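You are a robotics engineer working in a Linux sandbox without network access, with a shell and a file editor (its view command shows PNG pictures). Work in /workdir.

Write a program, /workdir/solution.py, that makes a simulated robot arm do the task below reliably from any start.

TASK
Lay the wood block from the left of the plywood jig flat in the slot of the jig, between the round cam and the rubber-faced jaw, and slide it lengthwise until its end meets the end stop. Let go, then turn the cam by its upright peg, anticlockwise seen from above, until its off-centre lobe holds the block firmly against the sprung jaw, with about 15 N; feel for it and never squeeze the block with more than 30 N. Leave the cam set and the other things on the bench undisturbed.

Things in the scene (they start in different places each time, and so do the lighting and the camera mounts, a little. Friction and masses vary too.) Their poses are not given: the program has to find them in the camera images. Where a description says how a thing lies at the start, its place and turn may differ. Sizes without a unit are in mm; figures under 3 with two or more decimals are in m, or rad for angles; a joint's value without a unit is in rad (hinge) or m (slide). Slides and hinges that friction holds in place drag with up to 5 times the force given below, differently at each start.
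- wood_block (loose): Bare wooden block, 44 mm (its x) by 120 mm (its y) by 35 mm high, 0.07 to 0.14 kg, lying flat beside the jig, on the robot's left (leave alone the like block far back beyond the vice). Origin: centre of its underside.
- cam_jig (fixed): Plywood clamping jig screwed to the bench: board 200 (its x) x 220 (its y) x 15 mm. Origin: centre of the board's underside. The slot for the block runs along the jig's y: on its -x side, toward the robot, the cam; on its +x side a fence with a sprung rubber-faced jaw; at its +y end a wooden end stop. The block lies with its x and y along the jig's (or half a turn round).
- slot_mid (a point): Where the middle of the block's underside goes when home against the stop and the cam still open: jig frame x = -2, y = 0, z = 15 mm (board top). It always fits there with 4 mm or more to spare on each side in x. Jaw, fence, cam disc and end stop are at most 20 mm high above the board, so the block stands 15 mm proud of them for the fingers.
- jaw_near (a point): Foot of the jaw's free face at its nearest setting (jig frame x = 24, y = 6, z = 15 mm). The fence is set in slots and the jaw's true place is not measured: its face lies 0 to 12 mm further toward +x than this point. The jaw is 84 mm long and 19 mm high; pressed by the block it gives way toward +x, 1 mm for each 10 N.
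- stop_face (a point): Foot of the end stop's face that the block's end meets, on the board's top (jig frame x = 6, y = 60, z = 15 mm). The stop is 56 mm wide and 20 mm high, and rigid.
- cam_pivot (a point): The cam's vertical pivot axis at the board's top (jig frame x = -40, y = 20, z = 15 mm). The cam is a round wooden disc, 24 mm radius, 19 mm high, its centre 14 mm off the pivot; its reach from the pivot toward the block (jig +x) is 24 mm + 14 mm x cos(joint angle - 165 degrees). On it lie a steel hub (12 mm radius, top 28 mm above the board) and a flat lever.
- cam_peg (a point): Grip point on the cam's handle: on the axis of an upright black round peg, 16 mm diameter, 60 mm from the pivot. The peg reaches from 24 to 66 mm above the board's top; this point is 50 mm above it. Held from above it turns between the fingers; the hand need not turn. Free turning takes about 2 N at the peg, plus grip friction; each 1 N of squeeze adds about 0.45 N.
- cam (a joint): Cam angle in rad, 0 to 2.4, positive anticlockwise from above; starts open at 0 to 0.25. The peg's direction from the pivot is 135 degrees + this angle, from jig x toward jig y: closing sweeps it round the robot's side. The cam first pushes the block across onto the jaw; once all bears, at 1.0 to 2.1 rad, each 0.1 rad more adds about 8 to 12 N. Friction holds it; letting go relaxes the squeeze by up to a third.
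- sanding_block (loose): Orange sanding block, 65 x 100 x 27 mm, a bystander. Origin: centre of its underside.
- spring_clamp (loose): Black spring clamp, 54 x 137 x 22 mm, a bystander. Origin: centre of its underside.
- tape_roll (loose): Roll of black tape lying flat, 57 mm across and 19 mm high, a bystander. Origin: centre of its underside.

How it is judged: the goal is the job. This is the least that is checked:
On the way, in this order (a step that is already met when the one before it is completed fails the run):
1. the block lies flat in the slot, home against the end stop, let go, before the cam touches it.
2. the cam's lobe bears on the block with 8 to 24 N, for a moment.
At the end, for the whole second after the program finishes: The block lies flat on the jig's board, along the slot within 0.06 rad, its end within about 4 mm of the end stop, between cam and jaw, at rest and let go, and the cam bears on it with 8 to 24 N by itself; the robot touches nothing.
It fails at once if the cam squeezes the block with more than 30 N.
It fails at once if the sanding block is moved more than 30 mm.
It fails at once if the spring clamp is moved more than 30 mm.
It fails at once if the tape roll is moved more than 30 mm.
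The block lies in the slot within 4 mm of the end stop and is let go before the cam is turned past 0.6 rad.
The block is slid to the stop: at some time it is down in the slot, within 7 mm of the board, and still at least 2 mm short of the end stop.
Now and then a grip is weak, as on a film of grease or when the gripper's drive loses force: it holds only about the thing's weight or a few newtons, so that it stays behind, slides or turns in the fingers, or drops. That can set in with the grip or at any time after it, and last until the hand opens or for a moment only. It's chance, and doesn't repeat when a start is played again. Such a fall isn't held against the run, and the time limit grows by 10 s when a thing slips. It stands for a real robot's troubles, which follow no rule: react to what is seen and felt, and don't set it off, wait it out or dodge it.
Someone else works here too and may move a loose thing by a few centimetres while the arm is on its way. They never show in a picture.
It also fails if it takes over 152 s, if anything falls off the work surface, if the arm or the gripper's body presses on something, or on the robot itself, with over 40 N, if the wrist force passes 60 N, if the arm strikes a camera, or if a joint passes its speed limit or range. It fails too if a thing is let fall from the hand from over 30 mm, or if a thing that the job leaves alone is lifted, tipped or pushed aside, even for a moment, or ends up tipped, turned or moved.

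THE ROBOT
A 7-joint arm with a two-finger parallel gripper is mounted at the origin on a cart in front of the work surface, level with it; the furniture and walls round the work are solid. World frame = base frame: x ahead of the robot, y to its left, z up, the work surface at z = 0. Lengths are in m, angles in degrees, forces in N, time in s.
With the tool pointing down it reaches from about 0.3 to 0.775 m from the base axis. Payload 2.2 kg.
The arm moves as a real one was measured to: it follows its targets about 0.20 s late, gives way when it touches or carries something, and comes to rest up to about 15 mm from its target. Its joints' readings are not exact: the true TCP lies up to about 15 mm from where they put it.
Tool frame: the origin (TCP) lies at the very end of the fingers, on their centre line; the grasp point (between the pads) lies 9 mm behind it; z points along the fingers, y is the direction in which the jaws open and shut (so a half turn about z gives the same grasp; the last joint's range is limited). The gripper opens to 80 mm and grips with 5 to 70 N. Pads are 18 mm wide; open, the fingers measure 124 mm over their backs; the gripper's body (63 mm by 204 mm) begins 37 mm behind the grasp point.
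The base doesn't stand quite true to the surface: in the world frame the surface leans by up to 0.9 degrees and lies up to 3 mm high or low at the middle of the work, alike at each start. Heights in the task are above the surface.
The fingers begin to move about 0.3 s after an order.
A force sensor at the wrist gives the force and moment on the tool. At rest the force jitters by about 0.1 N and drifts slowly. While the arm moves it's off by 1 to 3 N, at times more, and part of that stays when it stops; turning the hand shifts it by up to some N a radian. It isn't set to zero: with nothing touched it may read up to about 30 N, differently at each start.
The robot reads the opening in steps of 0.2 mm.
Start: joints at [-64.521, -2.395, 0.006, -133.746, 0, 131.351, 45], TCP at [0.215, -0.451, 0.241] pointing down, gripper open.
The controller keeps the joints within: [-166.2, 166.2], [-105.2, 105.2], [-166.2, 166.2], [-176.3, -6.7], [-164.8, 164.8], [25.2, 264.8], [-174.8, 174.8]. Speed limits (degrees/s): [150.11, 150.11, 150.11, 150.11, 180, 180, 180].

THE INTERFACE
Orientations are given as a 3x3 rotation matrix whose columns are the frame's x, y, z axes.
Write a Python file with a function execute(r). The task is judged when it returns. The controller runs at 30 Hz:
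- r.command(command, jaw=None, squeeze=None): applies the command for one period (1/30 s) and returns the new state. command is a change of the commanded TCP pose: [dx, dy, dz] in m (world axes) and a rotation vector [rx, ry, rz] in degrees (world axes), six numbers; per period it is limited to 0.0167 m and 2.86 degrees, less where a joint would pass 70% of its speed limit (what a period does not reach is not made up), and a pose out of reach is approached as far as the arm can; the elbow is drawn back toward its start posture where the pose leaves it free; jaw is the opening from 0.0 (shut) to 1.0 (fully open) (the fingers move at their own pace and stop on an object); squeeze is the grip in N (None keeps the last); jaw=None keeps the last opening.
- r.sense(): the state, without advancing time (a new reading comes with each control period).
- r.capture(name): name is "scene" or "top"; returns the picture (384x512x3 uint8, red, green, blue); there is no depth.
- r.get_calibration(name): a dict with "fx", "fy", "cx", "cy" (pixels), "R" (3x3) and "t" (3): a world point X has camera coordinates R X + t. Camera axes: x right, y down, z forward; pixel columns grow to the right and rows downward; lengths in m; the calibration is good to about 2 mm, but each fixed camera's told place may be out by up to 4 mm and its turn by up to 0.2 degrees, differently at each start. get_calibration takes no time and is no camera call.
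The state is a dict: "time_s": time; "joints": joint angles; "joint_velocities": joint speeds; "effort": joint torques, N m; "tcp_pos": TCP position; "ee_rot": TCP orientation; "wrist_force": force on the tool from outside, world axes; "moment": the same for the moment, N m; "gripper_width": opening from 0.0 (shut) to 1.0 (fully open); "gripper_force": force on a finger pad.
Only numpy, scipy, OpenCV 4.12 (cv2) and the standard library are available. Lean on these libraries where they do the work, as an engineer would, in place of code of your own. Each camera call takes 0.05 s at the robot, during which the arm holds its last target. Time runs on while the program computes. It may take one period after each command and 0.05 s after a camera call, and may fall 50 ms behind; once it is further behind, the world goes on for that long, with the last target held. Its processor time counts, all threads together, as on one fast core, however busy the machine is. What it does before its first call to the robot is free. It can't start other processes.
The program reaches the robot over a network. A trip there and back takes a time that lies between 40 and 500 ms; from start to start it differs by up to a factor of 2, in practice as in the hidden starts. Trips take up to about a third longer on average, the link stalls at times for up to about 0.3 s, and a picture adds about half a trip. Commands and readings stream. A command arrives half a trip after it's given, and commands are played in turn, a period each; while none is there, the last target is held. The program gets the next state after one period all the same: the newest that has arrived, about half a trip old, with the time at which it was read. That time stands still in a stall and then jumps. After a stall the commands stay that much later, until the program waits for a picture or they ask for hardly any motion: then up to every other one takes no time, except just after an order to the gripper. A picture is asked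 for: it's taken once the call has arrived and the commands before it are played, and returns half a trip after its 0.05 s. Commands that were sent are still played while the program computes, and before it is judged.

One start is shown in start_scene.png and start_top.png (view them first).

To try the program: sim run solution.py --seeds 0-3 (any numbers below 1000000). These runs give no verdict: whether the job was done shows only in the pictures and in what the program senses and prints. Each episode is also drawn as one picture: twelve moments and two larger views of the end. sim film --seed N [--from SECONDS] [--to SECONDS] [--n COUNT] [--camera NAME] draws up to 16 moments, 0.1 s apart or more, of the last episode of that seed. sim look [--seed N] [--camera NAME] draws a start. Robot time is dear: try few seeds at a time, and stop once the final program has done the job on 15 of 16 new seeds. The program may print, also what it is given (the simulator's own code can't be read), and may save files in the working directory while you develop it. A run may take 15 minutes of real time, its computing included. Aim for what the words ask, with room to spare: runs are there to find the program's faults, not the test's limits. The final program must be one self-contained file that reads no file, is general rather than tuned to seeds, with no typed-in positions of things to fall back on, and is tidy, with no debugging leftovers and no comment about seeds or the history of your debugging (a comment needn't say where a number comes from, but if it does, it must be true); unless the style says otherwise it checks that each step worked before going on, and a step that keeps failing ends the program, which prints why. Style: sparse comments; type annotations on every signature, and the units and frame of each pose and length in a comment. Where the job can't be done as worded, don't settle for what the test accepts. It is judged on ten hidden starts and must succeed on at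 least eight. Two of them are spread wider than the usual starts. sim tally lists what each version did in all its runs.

```bash
cd /workdir; ls -la; sim --help; nproc; python3 -V
```

View /workdir/start_scene.png

View /workdir/start_top.png

```text
total 528
drwxr-xr-x  3 agent agent   4096 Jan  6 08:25 .
drwxr-xr-x 23 root  root    4096 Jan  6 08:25 ..
drwxr-xr-x  2 agent agent   4096 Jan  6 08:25 pics
-rw-r--r--  1 agent agent 243749 Jan  1  1970 start_scene.png
-rw-r--r--  1 agent agent 282409 Jan  1  1970 start_top.png
usage: sim [-h] {run,look,film,tally} ...

positional arguments:
  {run,look,film,tally}

options:
  -h, --help            show this help message and exit
4
Python 3.13.15
```

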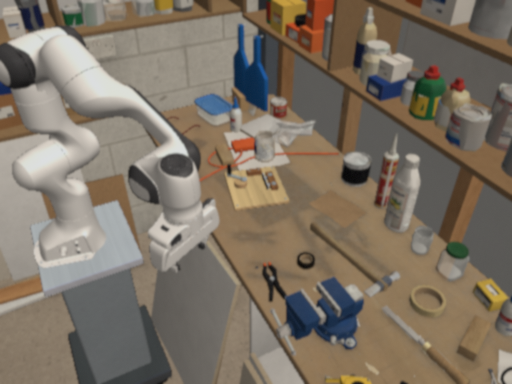

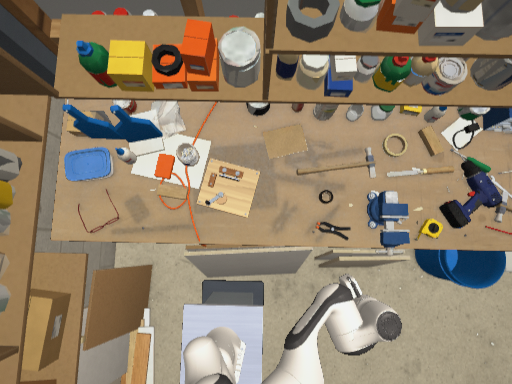

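```bash
cd /workdir; for c in run look film tally; do sim $c --help; done; ls pics; python3 -c "
import cv2
a=cv2.imread('start_top.png')[130:250,130:290];b=cv2.imread('start_scene.png')[115:235,180:340]
cv2.imwrite('z.png',cv2.vconcat([cv2.resize(x,None,fx=6,fy=6,interpolation=cv2.INTER_CUBIC) for x in (a,b)]))"; pip list 2>/dev/null
```

View /workdir/z.png

```text
usage: sim run [-h] [--seeds SEEDS] [--film] program

positional arguments:
  program

options:
  -h, --help     show this help message and exit
  --seeds SEEDS
  --film
usage: sim look [-h] [--seed SEED] [--camera CAMERA]

options:
  -h, --help       show this help message and exit
  --seed SEED
  --camera CAMERA
usage: sim film [-h] [--seed SEED] [--from START] [--to STOP] [--n N]
                [--camera CAMERA]

options:
  -h, --help       show this help message and exit
  --seed SEED
  --from START
  --to STOP
  --n N
  --camera CAMERA
usage: sim tally [-h] [program]

positional arguments:
  program

options:
  -h, --help  show this help message and exit
```

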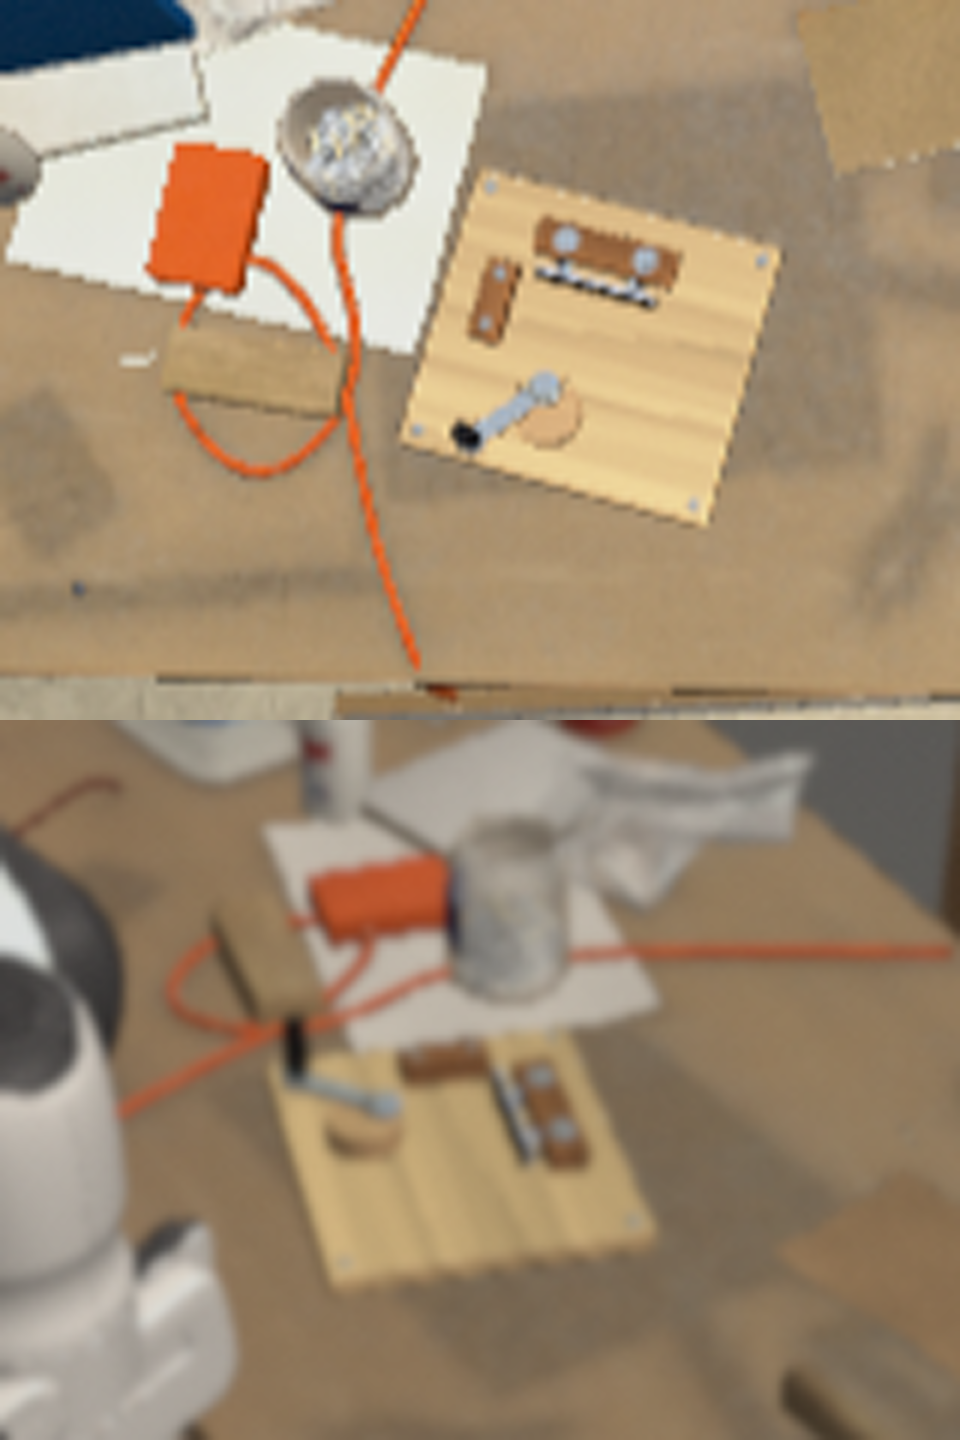

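```bash
cd /workdir; time sim look --seed 1; sim look --seed 2 --camera top; ls -la pics . ; sim tally
```

```text
picture: /workdir/pics/look_1.png
picture: /workdir/pics/look_2.png
.:
total 1564
drwxr-xr-x  3 agent agent    4096 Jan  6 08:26 .
drwxr-xr-x 23 root  root     4096 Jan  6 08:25 ..
drwxr-xr-x  2 agent agent    4096 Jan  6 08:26 pics
-rw-r--r--  1 agent agent  243749 Jan  1  1970 start_scene.png
-rw-r--r--  1 agent agent  282409 Jan  1  1970 start_top.png
-rw-r--r--  1 agent agent 1059145 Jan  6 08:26 z.png

pics:
total 528
drwxr-xr-x 2 agent agent   4096 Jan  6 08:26 .
drwxr-xr-x 3 agent agent   4096 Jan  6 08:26 ..
-rw-r--r-- 1 agent agent 241696 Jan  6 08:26 look_1.png
-rw-r--r-- 1 agent agent 286543 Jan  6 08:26 look_2.png
no runs yet

real	0m2.729s
user	0m0.011s
sys	0m0.011s
```

```bash
cd /workdir; mkdir -p looks; for s in $(seq 0 23); do for c in top scene; do sim look --seed $s --camera $c >/dev/null; cp pics/look_$s.png looks/${c}_$s.png; done; done
python3 -c "
import cv2,numpy as np
print(cv2.imread('looks/top_0.png').shape)
for c,sl in (('top',np.s_[120:260,110:320]),('scene',np.s_[110:250,150:360])):
  im=[cv2.resize(cv2.imread(f'looks/{c}_{s}.png')[sl],None,fx=2.3,fy=2.3,interpolation=cv2.INTER_CUBIC) for s in range(24)]
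  cv2.imwrite(f'm_{c}.png',cv2.vconcat([cv2.hconcat(im[i:i+4]) for i in range(0,24,4)]))
"
```

View /workdir/m_top.png

View /workdir/m_scene.png

```text
cp: cannot stat 'pics/look_0.png': No such file or directory
cp: cannot stat 'pics/look_0.png': No such file or directory
[ WARN:0@0.007] global loadsave.cpp:275 findDecoder imread_('looks/top_0.png'): can't open/read file: check file path/integrity
Traceback (most recent call last):
  File "<string>", line 3, in <module>
    print(cv2.imread('looks/top_0.png').shape)
          ^^^^^^^^^^^^^^^^^^^^^^^^^^^^^^^^^^^
AttributeError: 'NoneType' object has no attribute 'shape'
```

```text
The path /workdir/m_top.png does not exist. Please provide a valid path.
```

```text
The path /workdir/m_scene.png does not exist. Please provide a valid path.
```

```bash
cd /workdir; sim look --seed 0 --camera top; ls pics looks; for c in top scene; do sim look --seed 24 --camera $c >/dev/null; cp pics/look_24.png looks/${c}_24.png; done
python3 -c "
import cv2,numpy as np
for c,sl in (('top',np.s_[120:260,110:320]),('scene',np.s_[110:250,150:360])):
  im=[cv2.resize(cv2.imread(f'looks/{c}_{s}.png')[sl],None,fx=2.3,fy=2.3,interpolation=cv2.INTER_CUBIC) for s in range(1,25)]
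  cv2.imwrite(f'm_{c}.png',cv2.vconcat([cv2.hconcat(im[i:i+4]) for i in range(0,24,4)]))
"
```

View /workdir/m_top.png

View /workdir/m_scene.png

```text
picture: /workdir/pics/look_51.png
looks:
scene_1.png
scene_10.png
scene_11.png
scene_12.png
scene_13.png
scene_14.png
scene_15.png
scene_16.png
scene_17.png
scene_18.png
scene_19.png
scene_2.png
scene_20.png
scene_21.png
scene_22.png
scene_23.png
scene_3.png
scene_4.png
scene_5.png
scene_6.png
scene_7.png
scene_8.png
scene_9.png
top_1.png
top_10.png
top_11.png
top_12.png
top_13.png
top_14.png
top_15.png
top_16.png
top_17.png
top_18.png
top_19.png
top_2.png
top_20.png
top_21.png
top_22.png
top_23.png
top_3.png
top_4.png
top_5.png
top_6.png
top_7.png
top_8.png
top_9.png

pics:
look_1.png
look_10.png
look_11.png
look_12.png
look_13.png
look_14.png
look_15.png
look_16.png
look_17.png
look_18.png
look_19.png
look_2.png
look_20.png
look_21.png
look_22.png
look_23.png
look_24.png
look_25.png
look_26.png
look_27.png
look_28.png
look_29.png
look_3.png
look_30.png
look_31.png
look_32.png
look_33.png
look_34.png
look_35.png
look_36.png
look_37.png
look_38.png
look_39.png
look_4.png
look_40.png
look_41.png
look_42.png
look_43.png
look_44.png
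look_45.png
look_46.png
look_47.png
look_48.png
look_49.png
look_5.png
look_50.png
look_51.png
look_6.png
look_7.png
look_8.png
look_9.png
```

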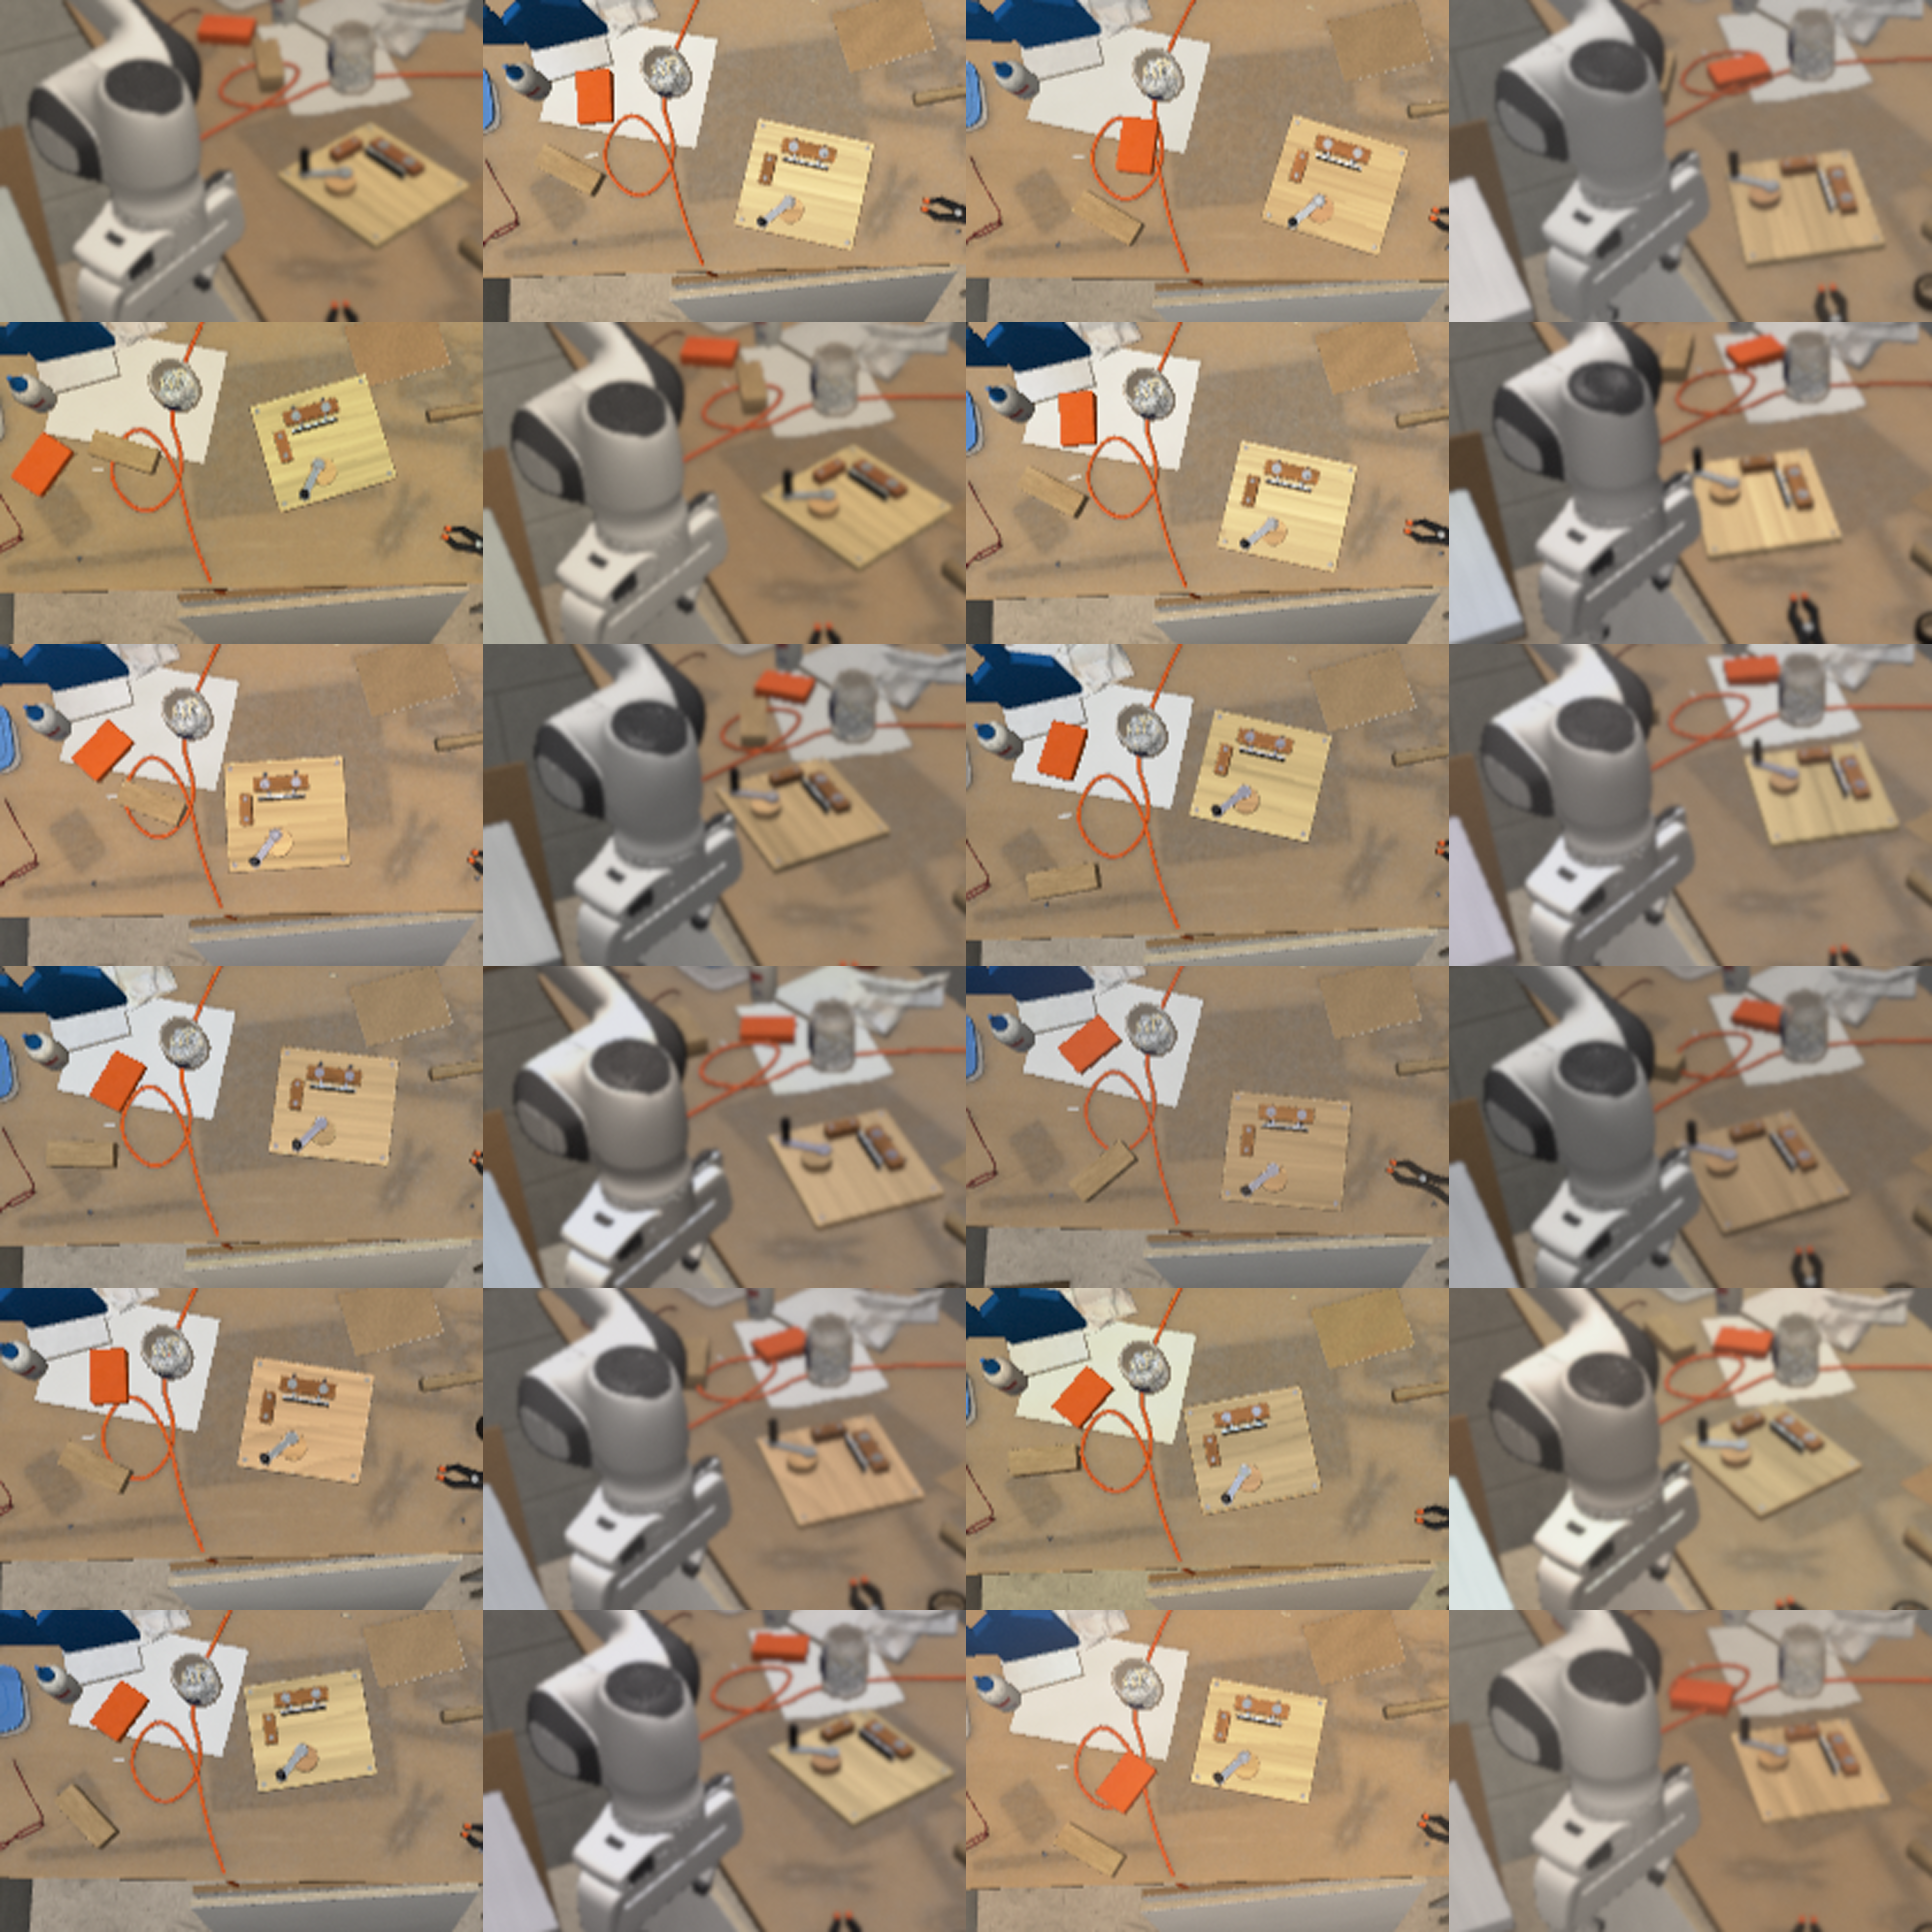

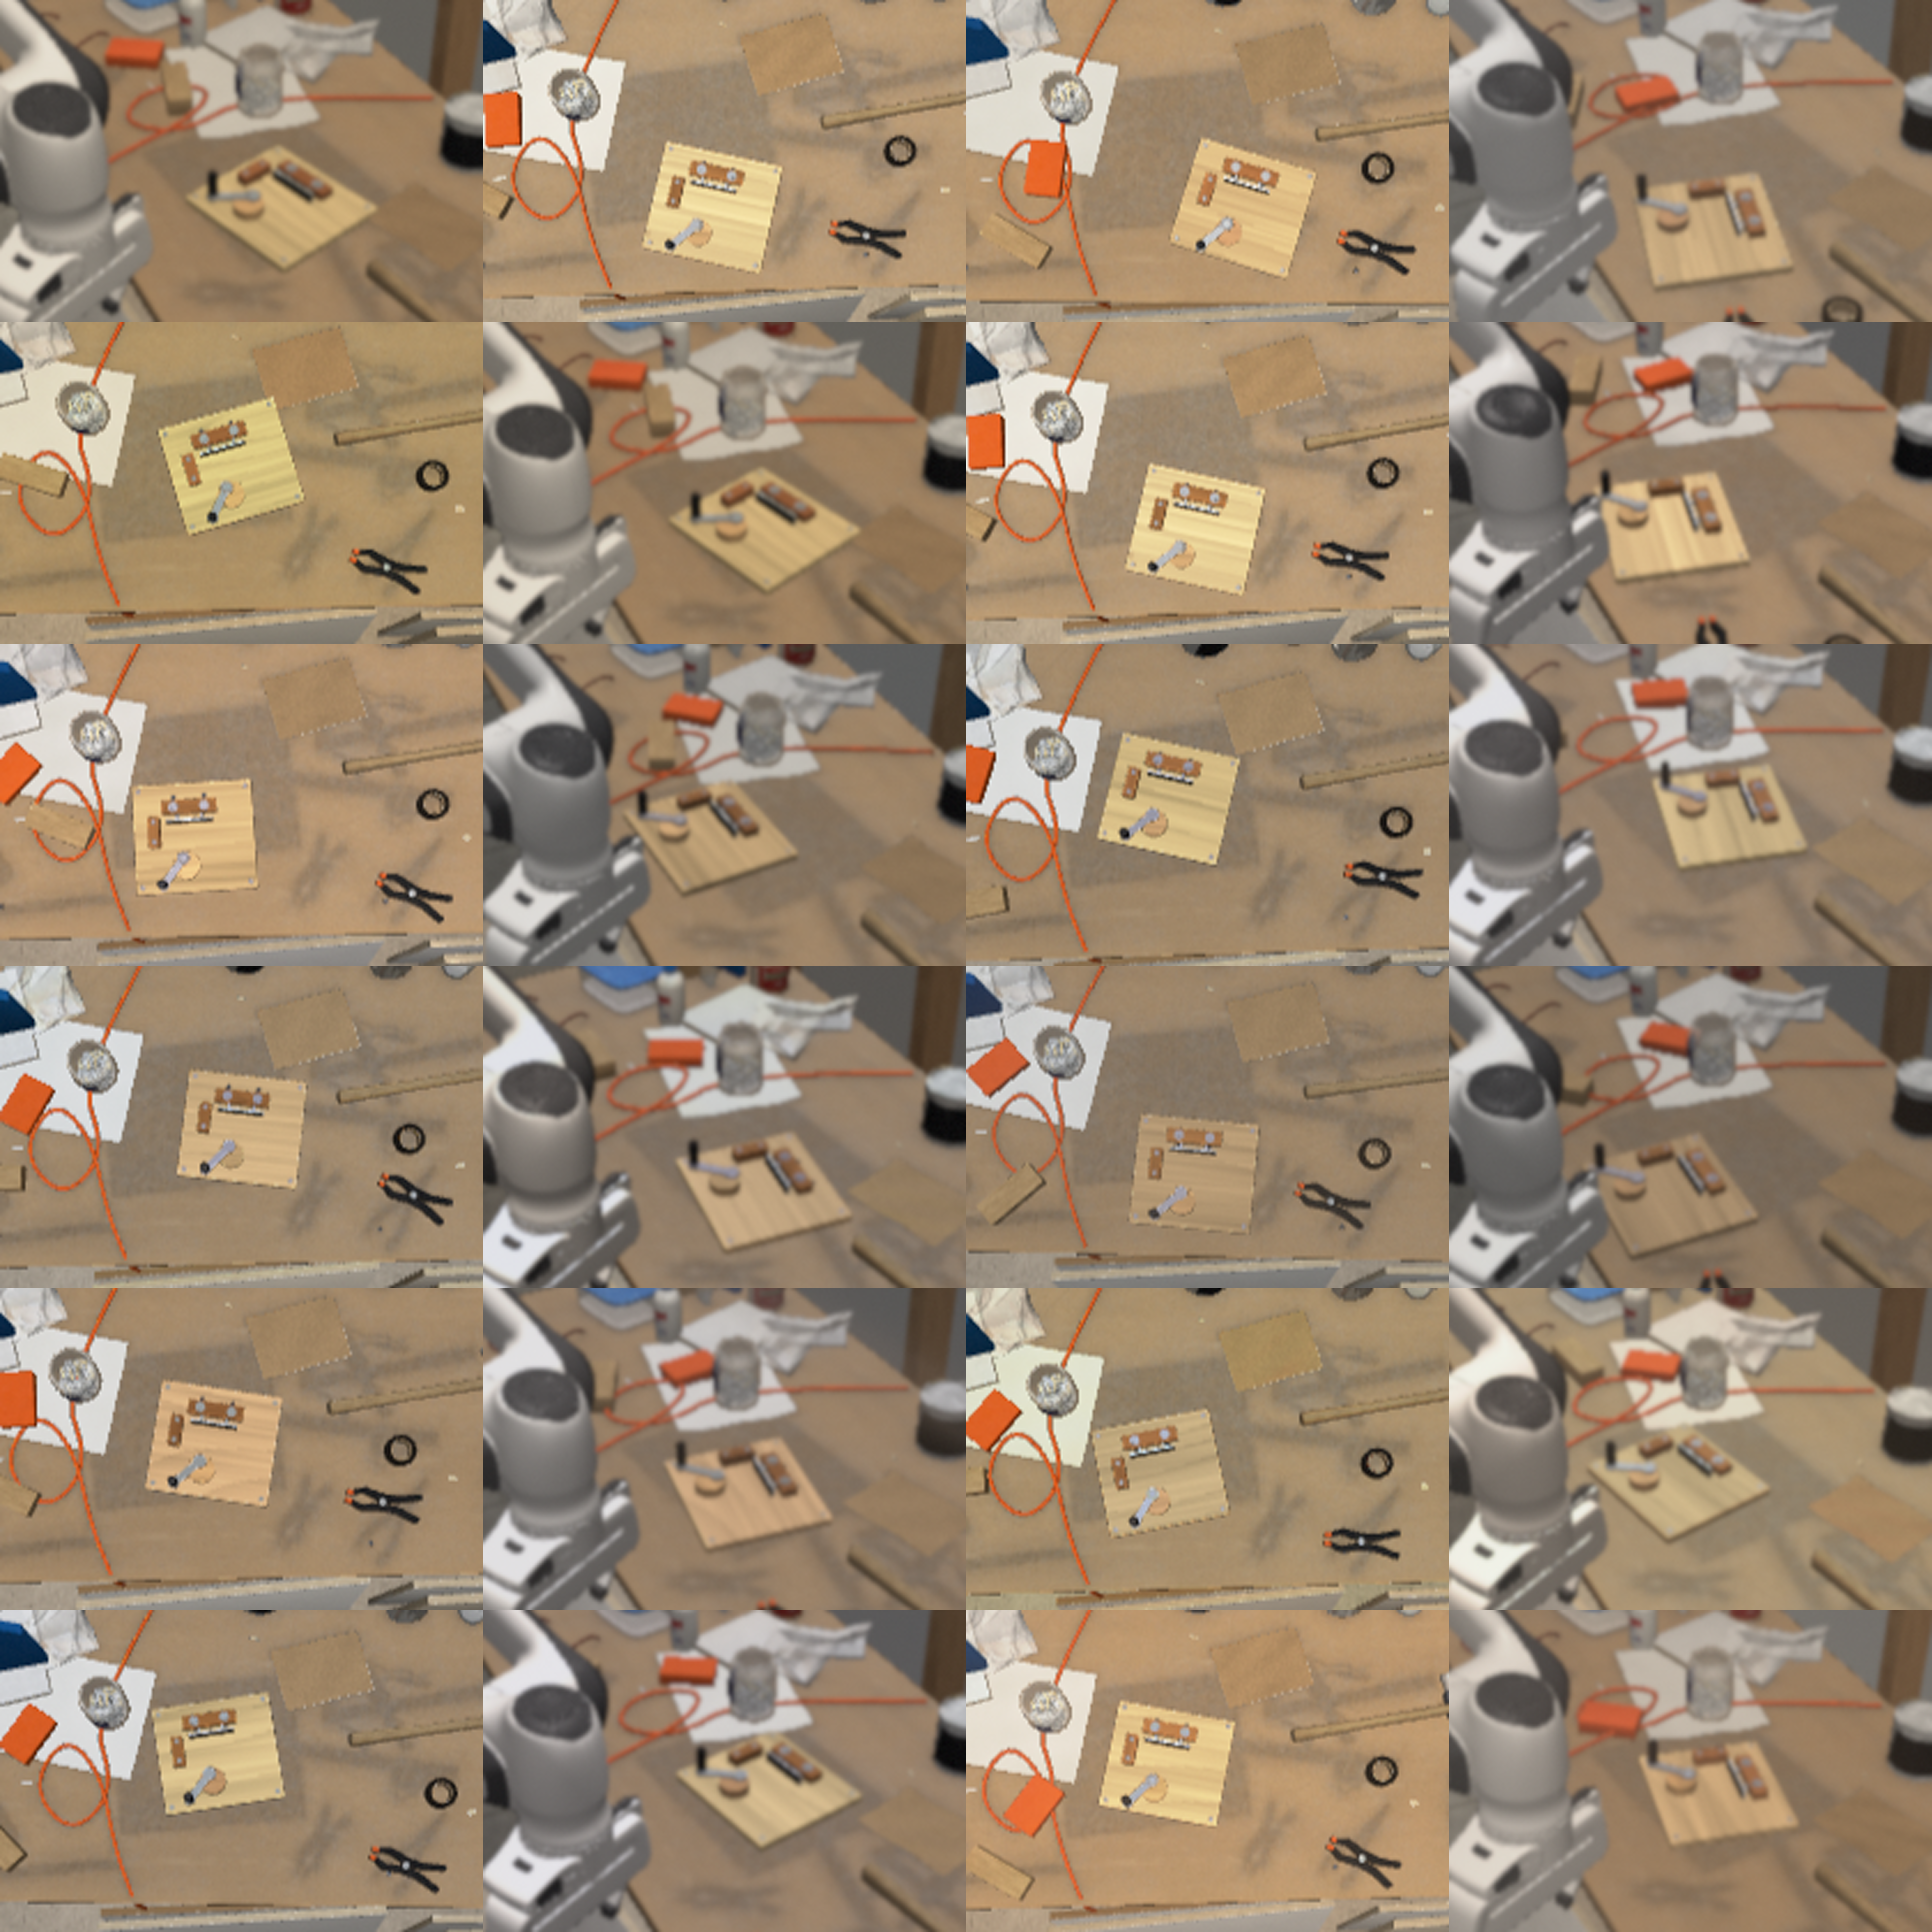

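```bash
cd /workdir; rm looks/*; for s in $(seq 0 24); do cp pics/look_$((3+2*s)).png looks/top_$s.png; cp pics/look_$((4+2*s)).png looks/scene_$s.png 2>/dev/null; done; cp pics/look_52.png looks/top_24.png; cp pics/look_53.png looks/scene_24.png; mkdir -p data
cat > explore.py <<'E'
import numpy as np, pickle, time
from scipy.spatial.transform import Rotation as Ro
def execute(r):
    log=[];pics=[]
    s=r.sense(); print(s)
    cal={n:r.get_calibration(n) for n in ('top','scene')}
    for n,c in cal.items(): print(n,c,-np.array(c['R']).T@np.array(c['t']))
    P=np.array(s['tcp_pos']);R=np.array(s['ee_rot'])
    def cmd(d,**k):
        s=r.command(list(d),**k);log.append((P.copy(),R.copy(),s));return s
    def hold(n,**k):
        for i in range(n): cmd([0]*6,**k)
    def snap(tag):
        t=r.sense()['time_s']
        pics.append((tag,{n:r.capture(n) for n in cal},r.sense()));print(tag,t,r.sense()['time_s'],P.round(4),np.round(np.array(r.sense()['tcp_pos'])-P,4),np.round(r.sense()['wrist_force'],2),np.round(r.sense()['moment'],2))
    def go(p,yaw,T):
        nonlocal P,R
        Rt=Ro.from_euler('z',yaw,degrees=True).as_matrix()@np.diag([1,-1,-1.])
        d=np.r_[np.array(p)-P,Ro.from_matrix(Rt@R.T).as_rotvec(degrees=True)]
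        n=int(T*30);u=np.linspace(0,1,n+1);u=u**3*(10-15*u+6*u*u)
        for k in np.diff(u):
            P=P+d[:3]*k;R=Ro.from_rotvec(d[3:]*k,degrees=True).as_matrix()@R
            cmd(d*k)
        hold(30)
    snap('start');snap('start2')
    go([.45,-.2,.25],-90,2.5);snap('a')
    go([.48,.0,.12],-90,2);snap('b')
    hold(35,jaw=0);snap('bclosed')
    hold(35,jaw=1)
    go([.48,.0,.12],0,2);snap('c')
    hold(35,jaw=0);snap('cclosed');hold(1,jaw=1)
    go([.45,.28,.16],-90,2.5);snap('d')
    go([.45,.28,.08],-90,1.5);snap('e')
    go([.46,.28,.08],-90,.5);snap('f')
    go([.458,.28,.08],-90,.5);snap('g')
    go([.40,.28,.08],-90,4);snap('h')
    pickle.dump((cal,log,pics),open('data/ex0.pkl','wb'))
E
time sim run explore.py --seeds 0
```

```text
seed 0: ran (49.63 s)
  peaks (forces smoothed over 0.04 s; joint_speed as a share of its limit): {'wrist_N': 1.22, 'joint_speed': 0.51}
  printed:
    {'time_s': 0.0, 'joints': array([-6.45211036e+01, -2.37521280e+00,  7.14106113e-03, -1.33770564e+02,
            5.20327738e-08,  1.31342411e+02,  4.50004708e+01]), 'joint_velocities': array([-0.04906427,  0.00728652, -0.03457521,  0.03926833,  0.02603394,
            0.05491994,  0.00851468]), 'effort': array([ -0.40494189, -26.87011861,  -0.3673145 ,  20.74883523,
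             0.45896597,   2.27952079,   0.08560094]), 'tcp_pos': array([ 0.21503617, -0.45111683,  0.24083457]), 'ee_rot': array([[ 4.30282384e-01, -9.02694249e-01, -4.02249114e-04],
           [-9.02693866e-01, -4.30282572e-01,  8.31859589e-04],
           [-9.23995651e-04,  5.17328077e-06, -9.99999573e-01]]), 'wrist_force': array([  7.68727291,  14.79504078, -24.78297483]), 'moment': array([ 0.43359324, -0.01235187,  0.1259907 ]), 'gripper_force': 0.0, 'gripper_width': 1.0002857142857142}
    top {'fx': 335.08020639910603, 'fy': 335.08020639910603, 'cx': 252.54020502738538, 'cy': 193.14308274259156, 'R': array([[ 0.00406286, -0.99999049, -0.00158319],
           [-0.98993188, -0.00379798, -0.14149367],
           [ 0.14148631,  0.00214212, -0.9899379 ]]), 't': array([-0.08616465,  0.58602222,  1.31831454])} [ 0.3939487  -0.08676211  1.38783154]
    scene {'fx': 474.78240598865733, 'fy': 474.78240598865733, 'cx': 255.48265344626952, 'cy': 189.1148902903979, 'R': array([[ 0.88866514, -0.45829456, -0.01550356],
           [-0.29074923, -0.5369941 , -0.79189786],
           [ 0.35459716,  0.70823967, -0.61045673]]), 't': array([-0.54513297,  0.15569696,  1.53373202])} [-0.01414758 -1.25247299  1.05112162]
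    start 0.0 1.375 [ 0.215  -0.4511  0.2408] [-0. -0.  0.] [  7.85  14.67 -24.84] [ 0.43 -0.01  0.13]
    start2 1.375 3.1167 [ 0.215  -0.4511  0.2408] [ 0.  0. -0.] [  7.92  14.61 -24.98] [ 0.43 -0.01  0.13]
    a 6.6 8.4083 [ 0.45 -0.2   0.25] [-0.0043  0.0009 -0.0026] [  7.96  14.81 -25.06] [ 0.53 -0.08  0.15]
    b 11.425 13.1833 [ 0.48 -0.    0.12] [-0.0065 -0.0019 -0.0005] [  8.02  14.94 -25.21] [ 0.57 -0.16  0.13]
    bclosed 14.3583 16.1083 [ 0.48 -0.    0.12] [-0.0064 -0.0028 -0.0009] [  7.76  14.55 -25.27] [ 0.58 -0.15  0.13]
    c 20.275 22.025 [0.48 0.   0.12] [-0.0058 -0.0011 -0.0006] [  6.78  14.68 -24.89] [ 0.29 -0.22 -0.05]
    cclosed 23.225 25.0 [0.48 0.   0.12] [-0.0058 -0.0018 -0.0008] [  6.42  14.53 -24.98] [ 0.3  -0.22 -0.04]
    d 28.4167 30.5833 [0.45 0.28 0.16] [-0.0022 -0.0056 -0.0013] [  7.95  14.73 -25.22] [ 0.58 -0.13  0.15]
    e 33.0 34.925 [0.45 0.28 0.08] [-0.0046 -0.0066  0.001 ] [  8.09  14.76 -24.65] [ 0.62 -0.17  0.14]
    f 36.425 38.0917 [0.46 0.28 0.08] [-0.0043 -0.0056  0.0009] [  8.13  14.84 -24.87] [ 0.61 -0.15  0.15]
    g 39.6 41.3583 [0.458 0.28  0.08 ] [-0.0028 -0.0047  0.0009] [  7.81  15.17 -24.91] [ 0.62 -0.15  0.15]
    h 46.3167 48.0417 [0.4  0.28 0.08] [ 0.0031 -0.0018 -0.0054] [  7.86  14.7  -24.86] [ 0.64 -0.17  0.14]
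seed 0 drawn, picture: /workdir/pics/film_1_0.png
1 run

real	0m34.028s
user	0m0.021s
sys	0m0.017s
```

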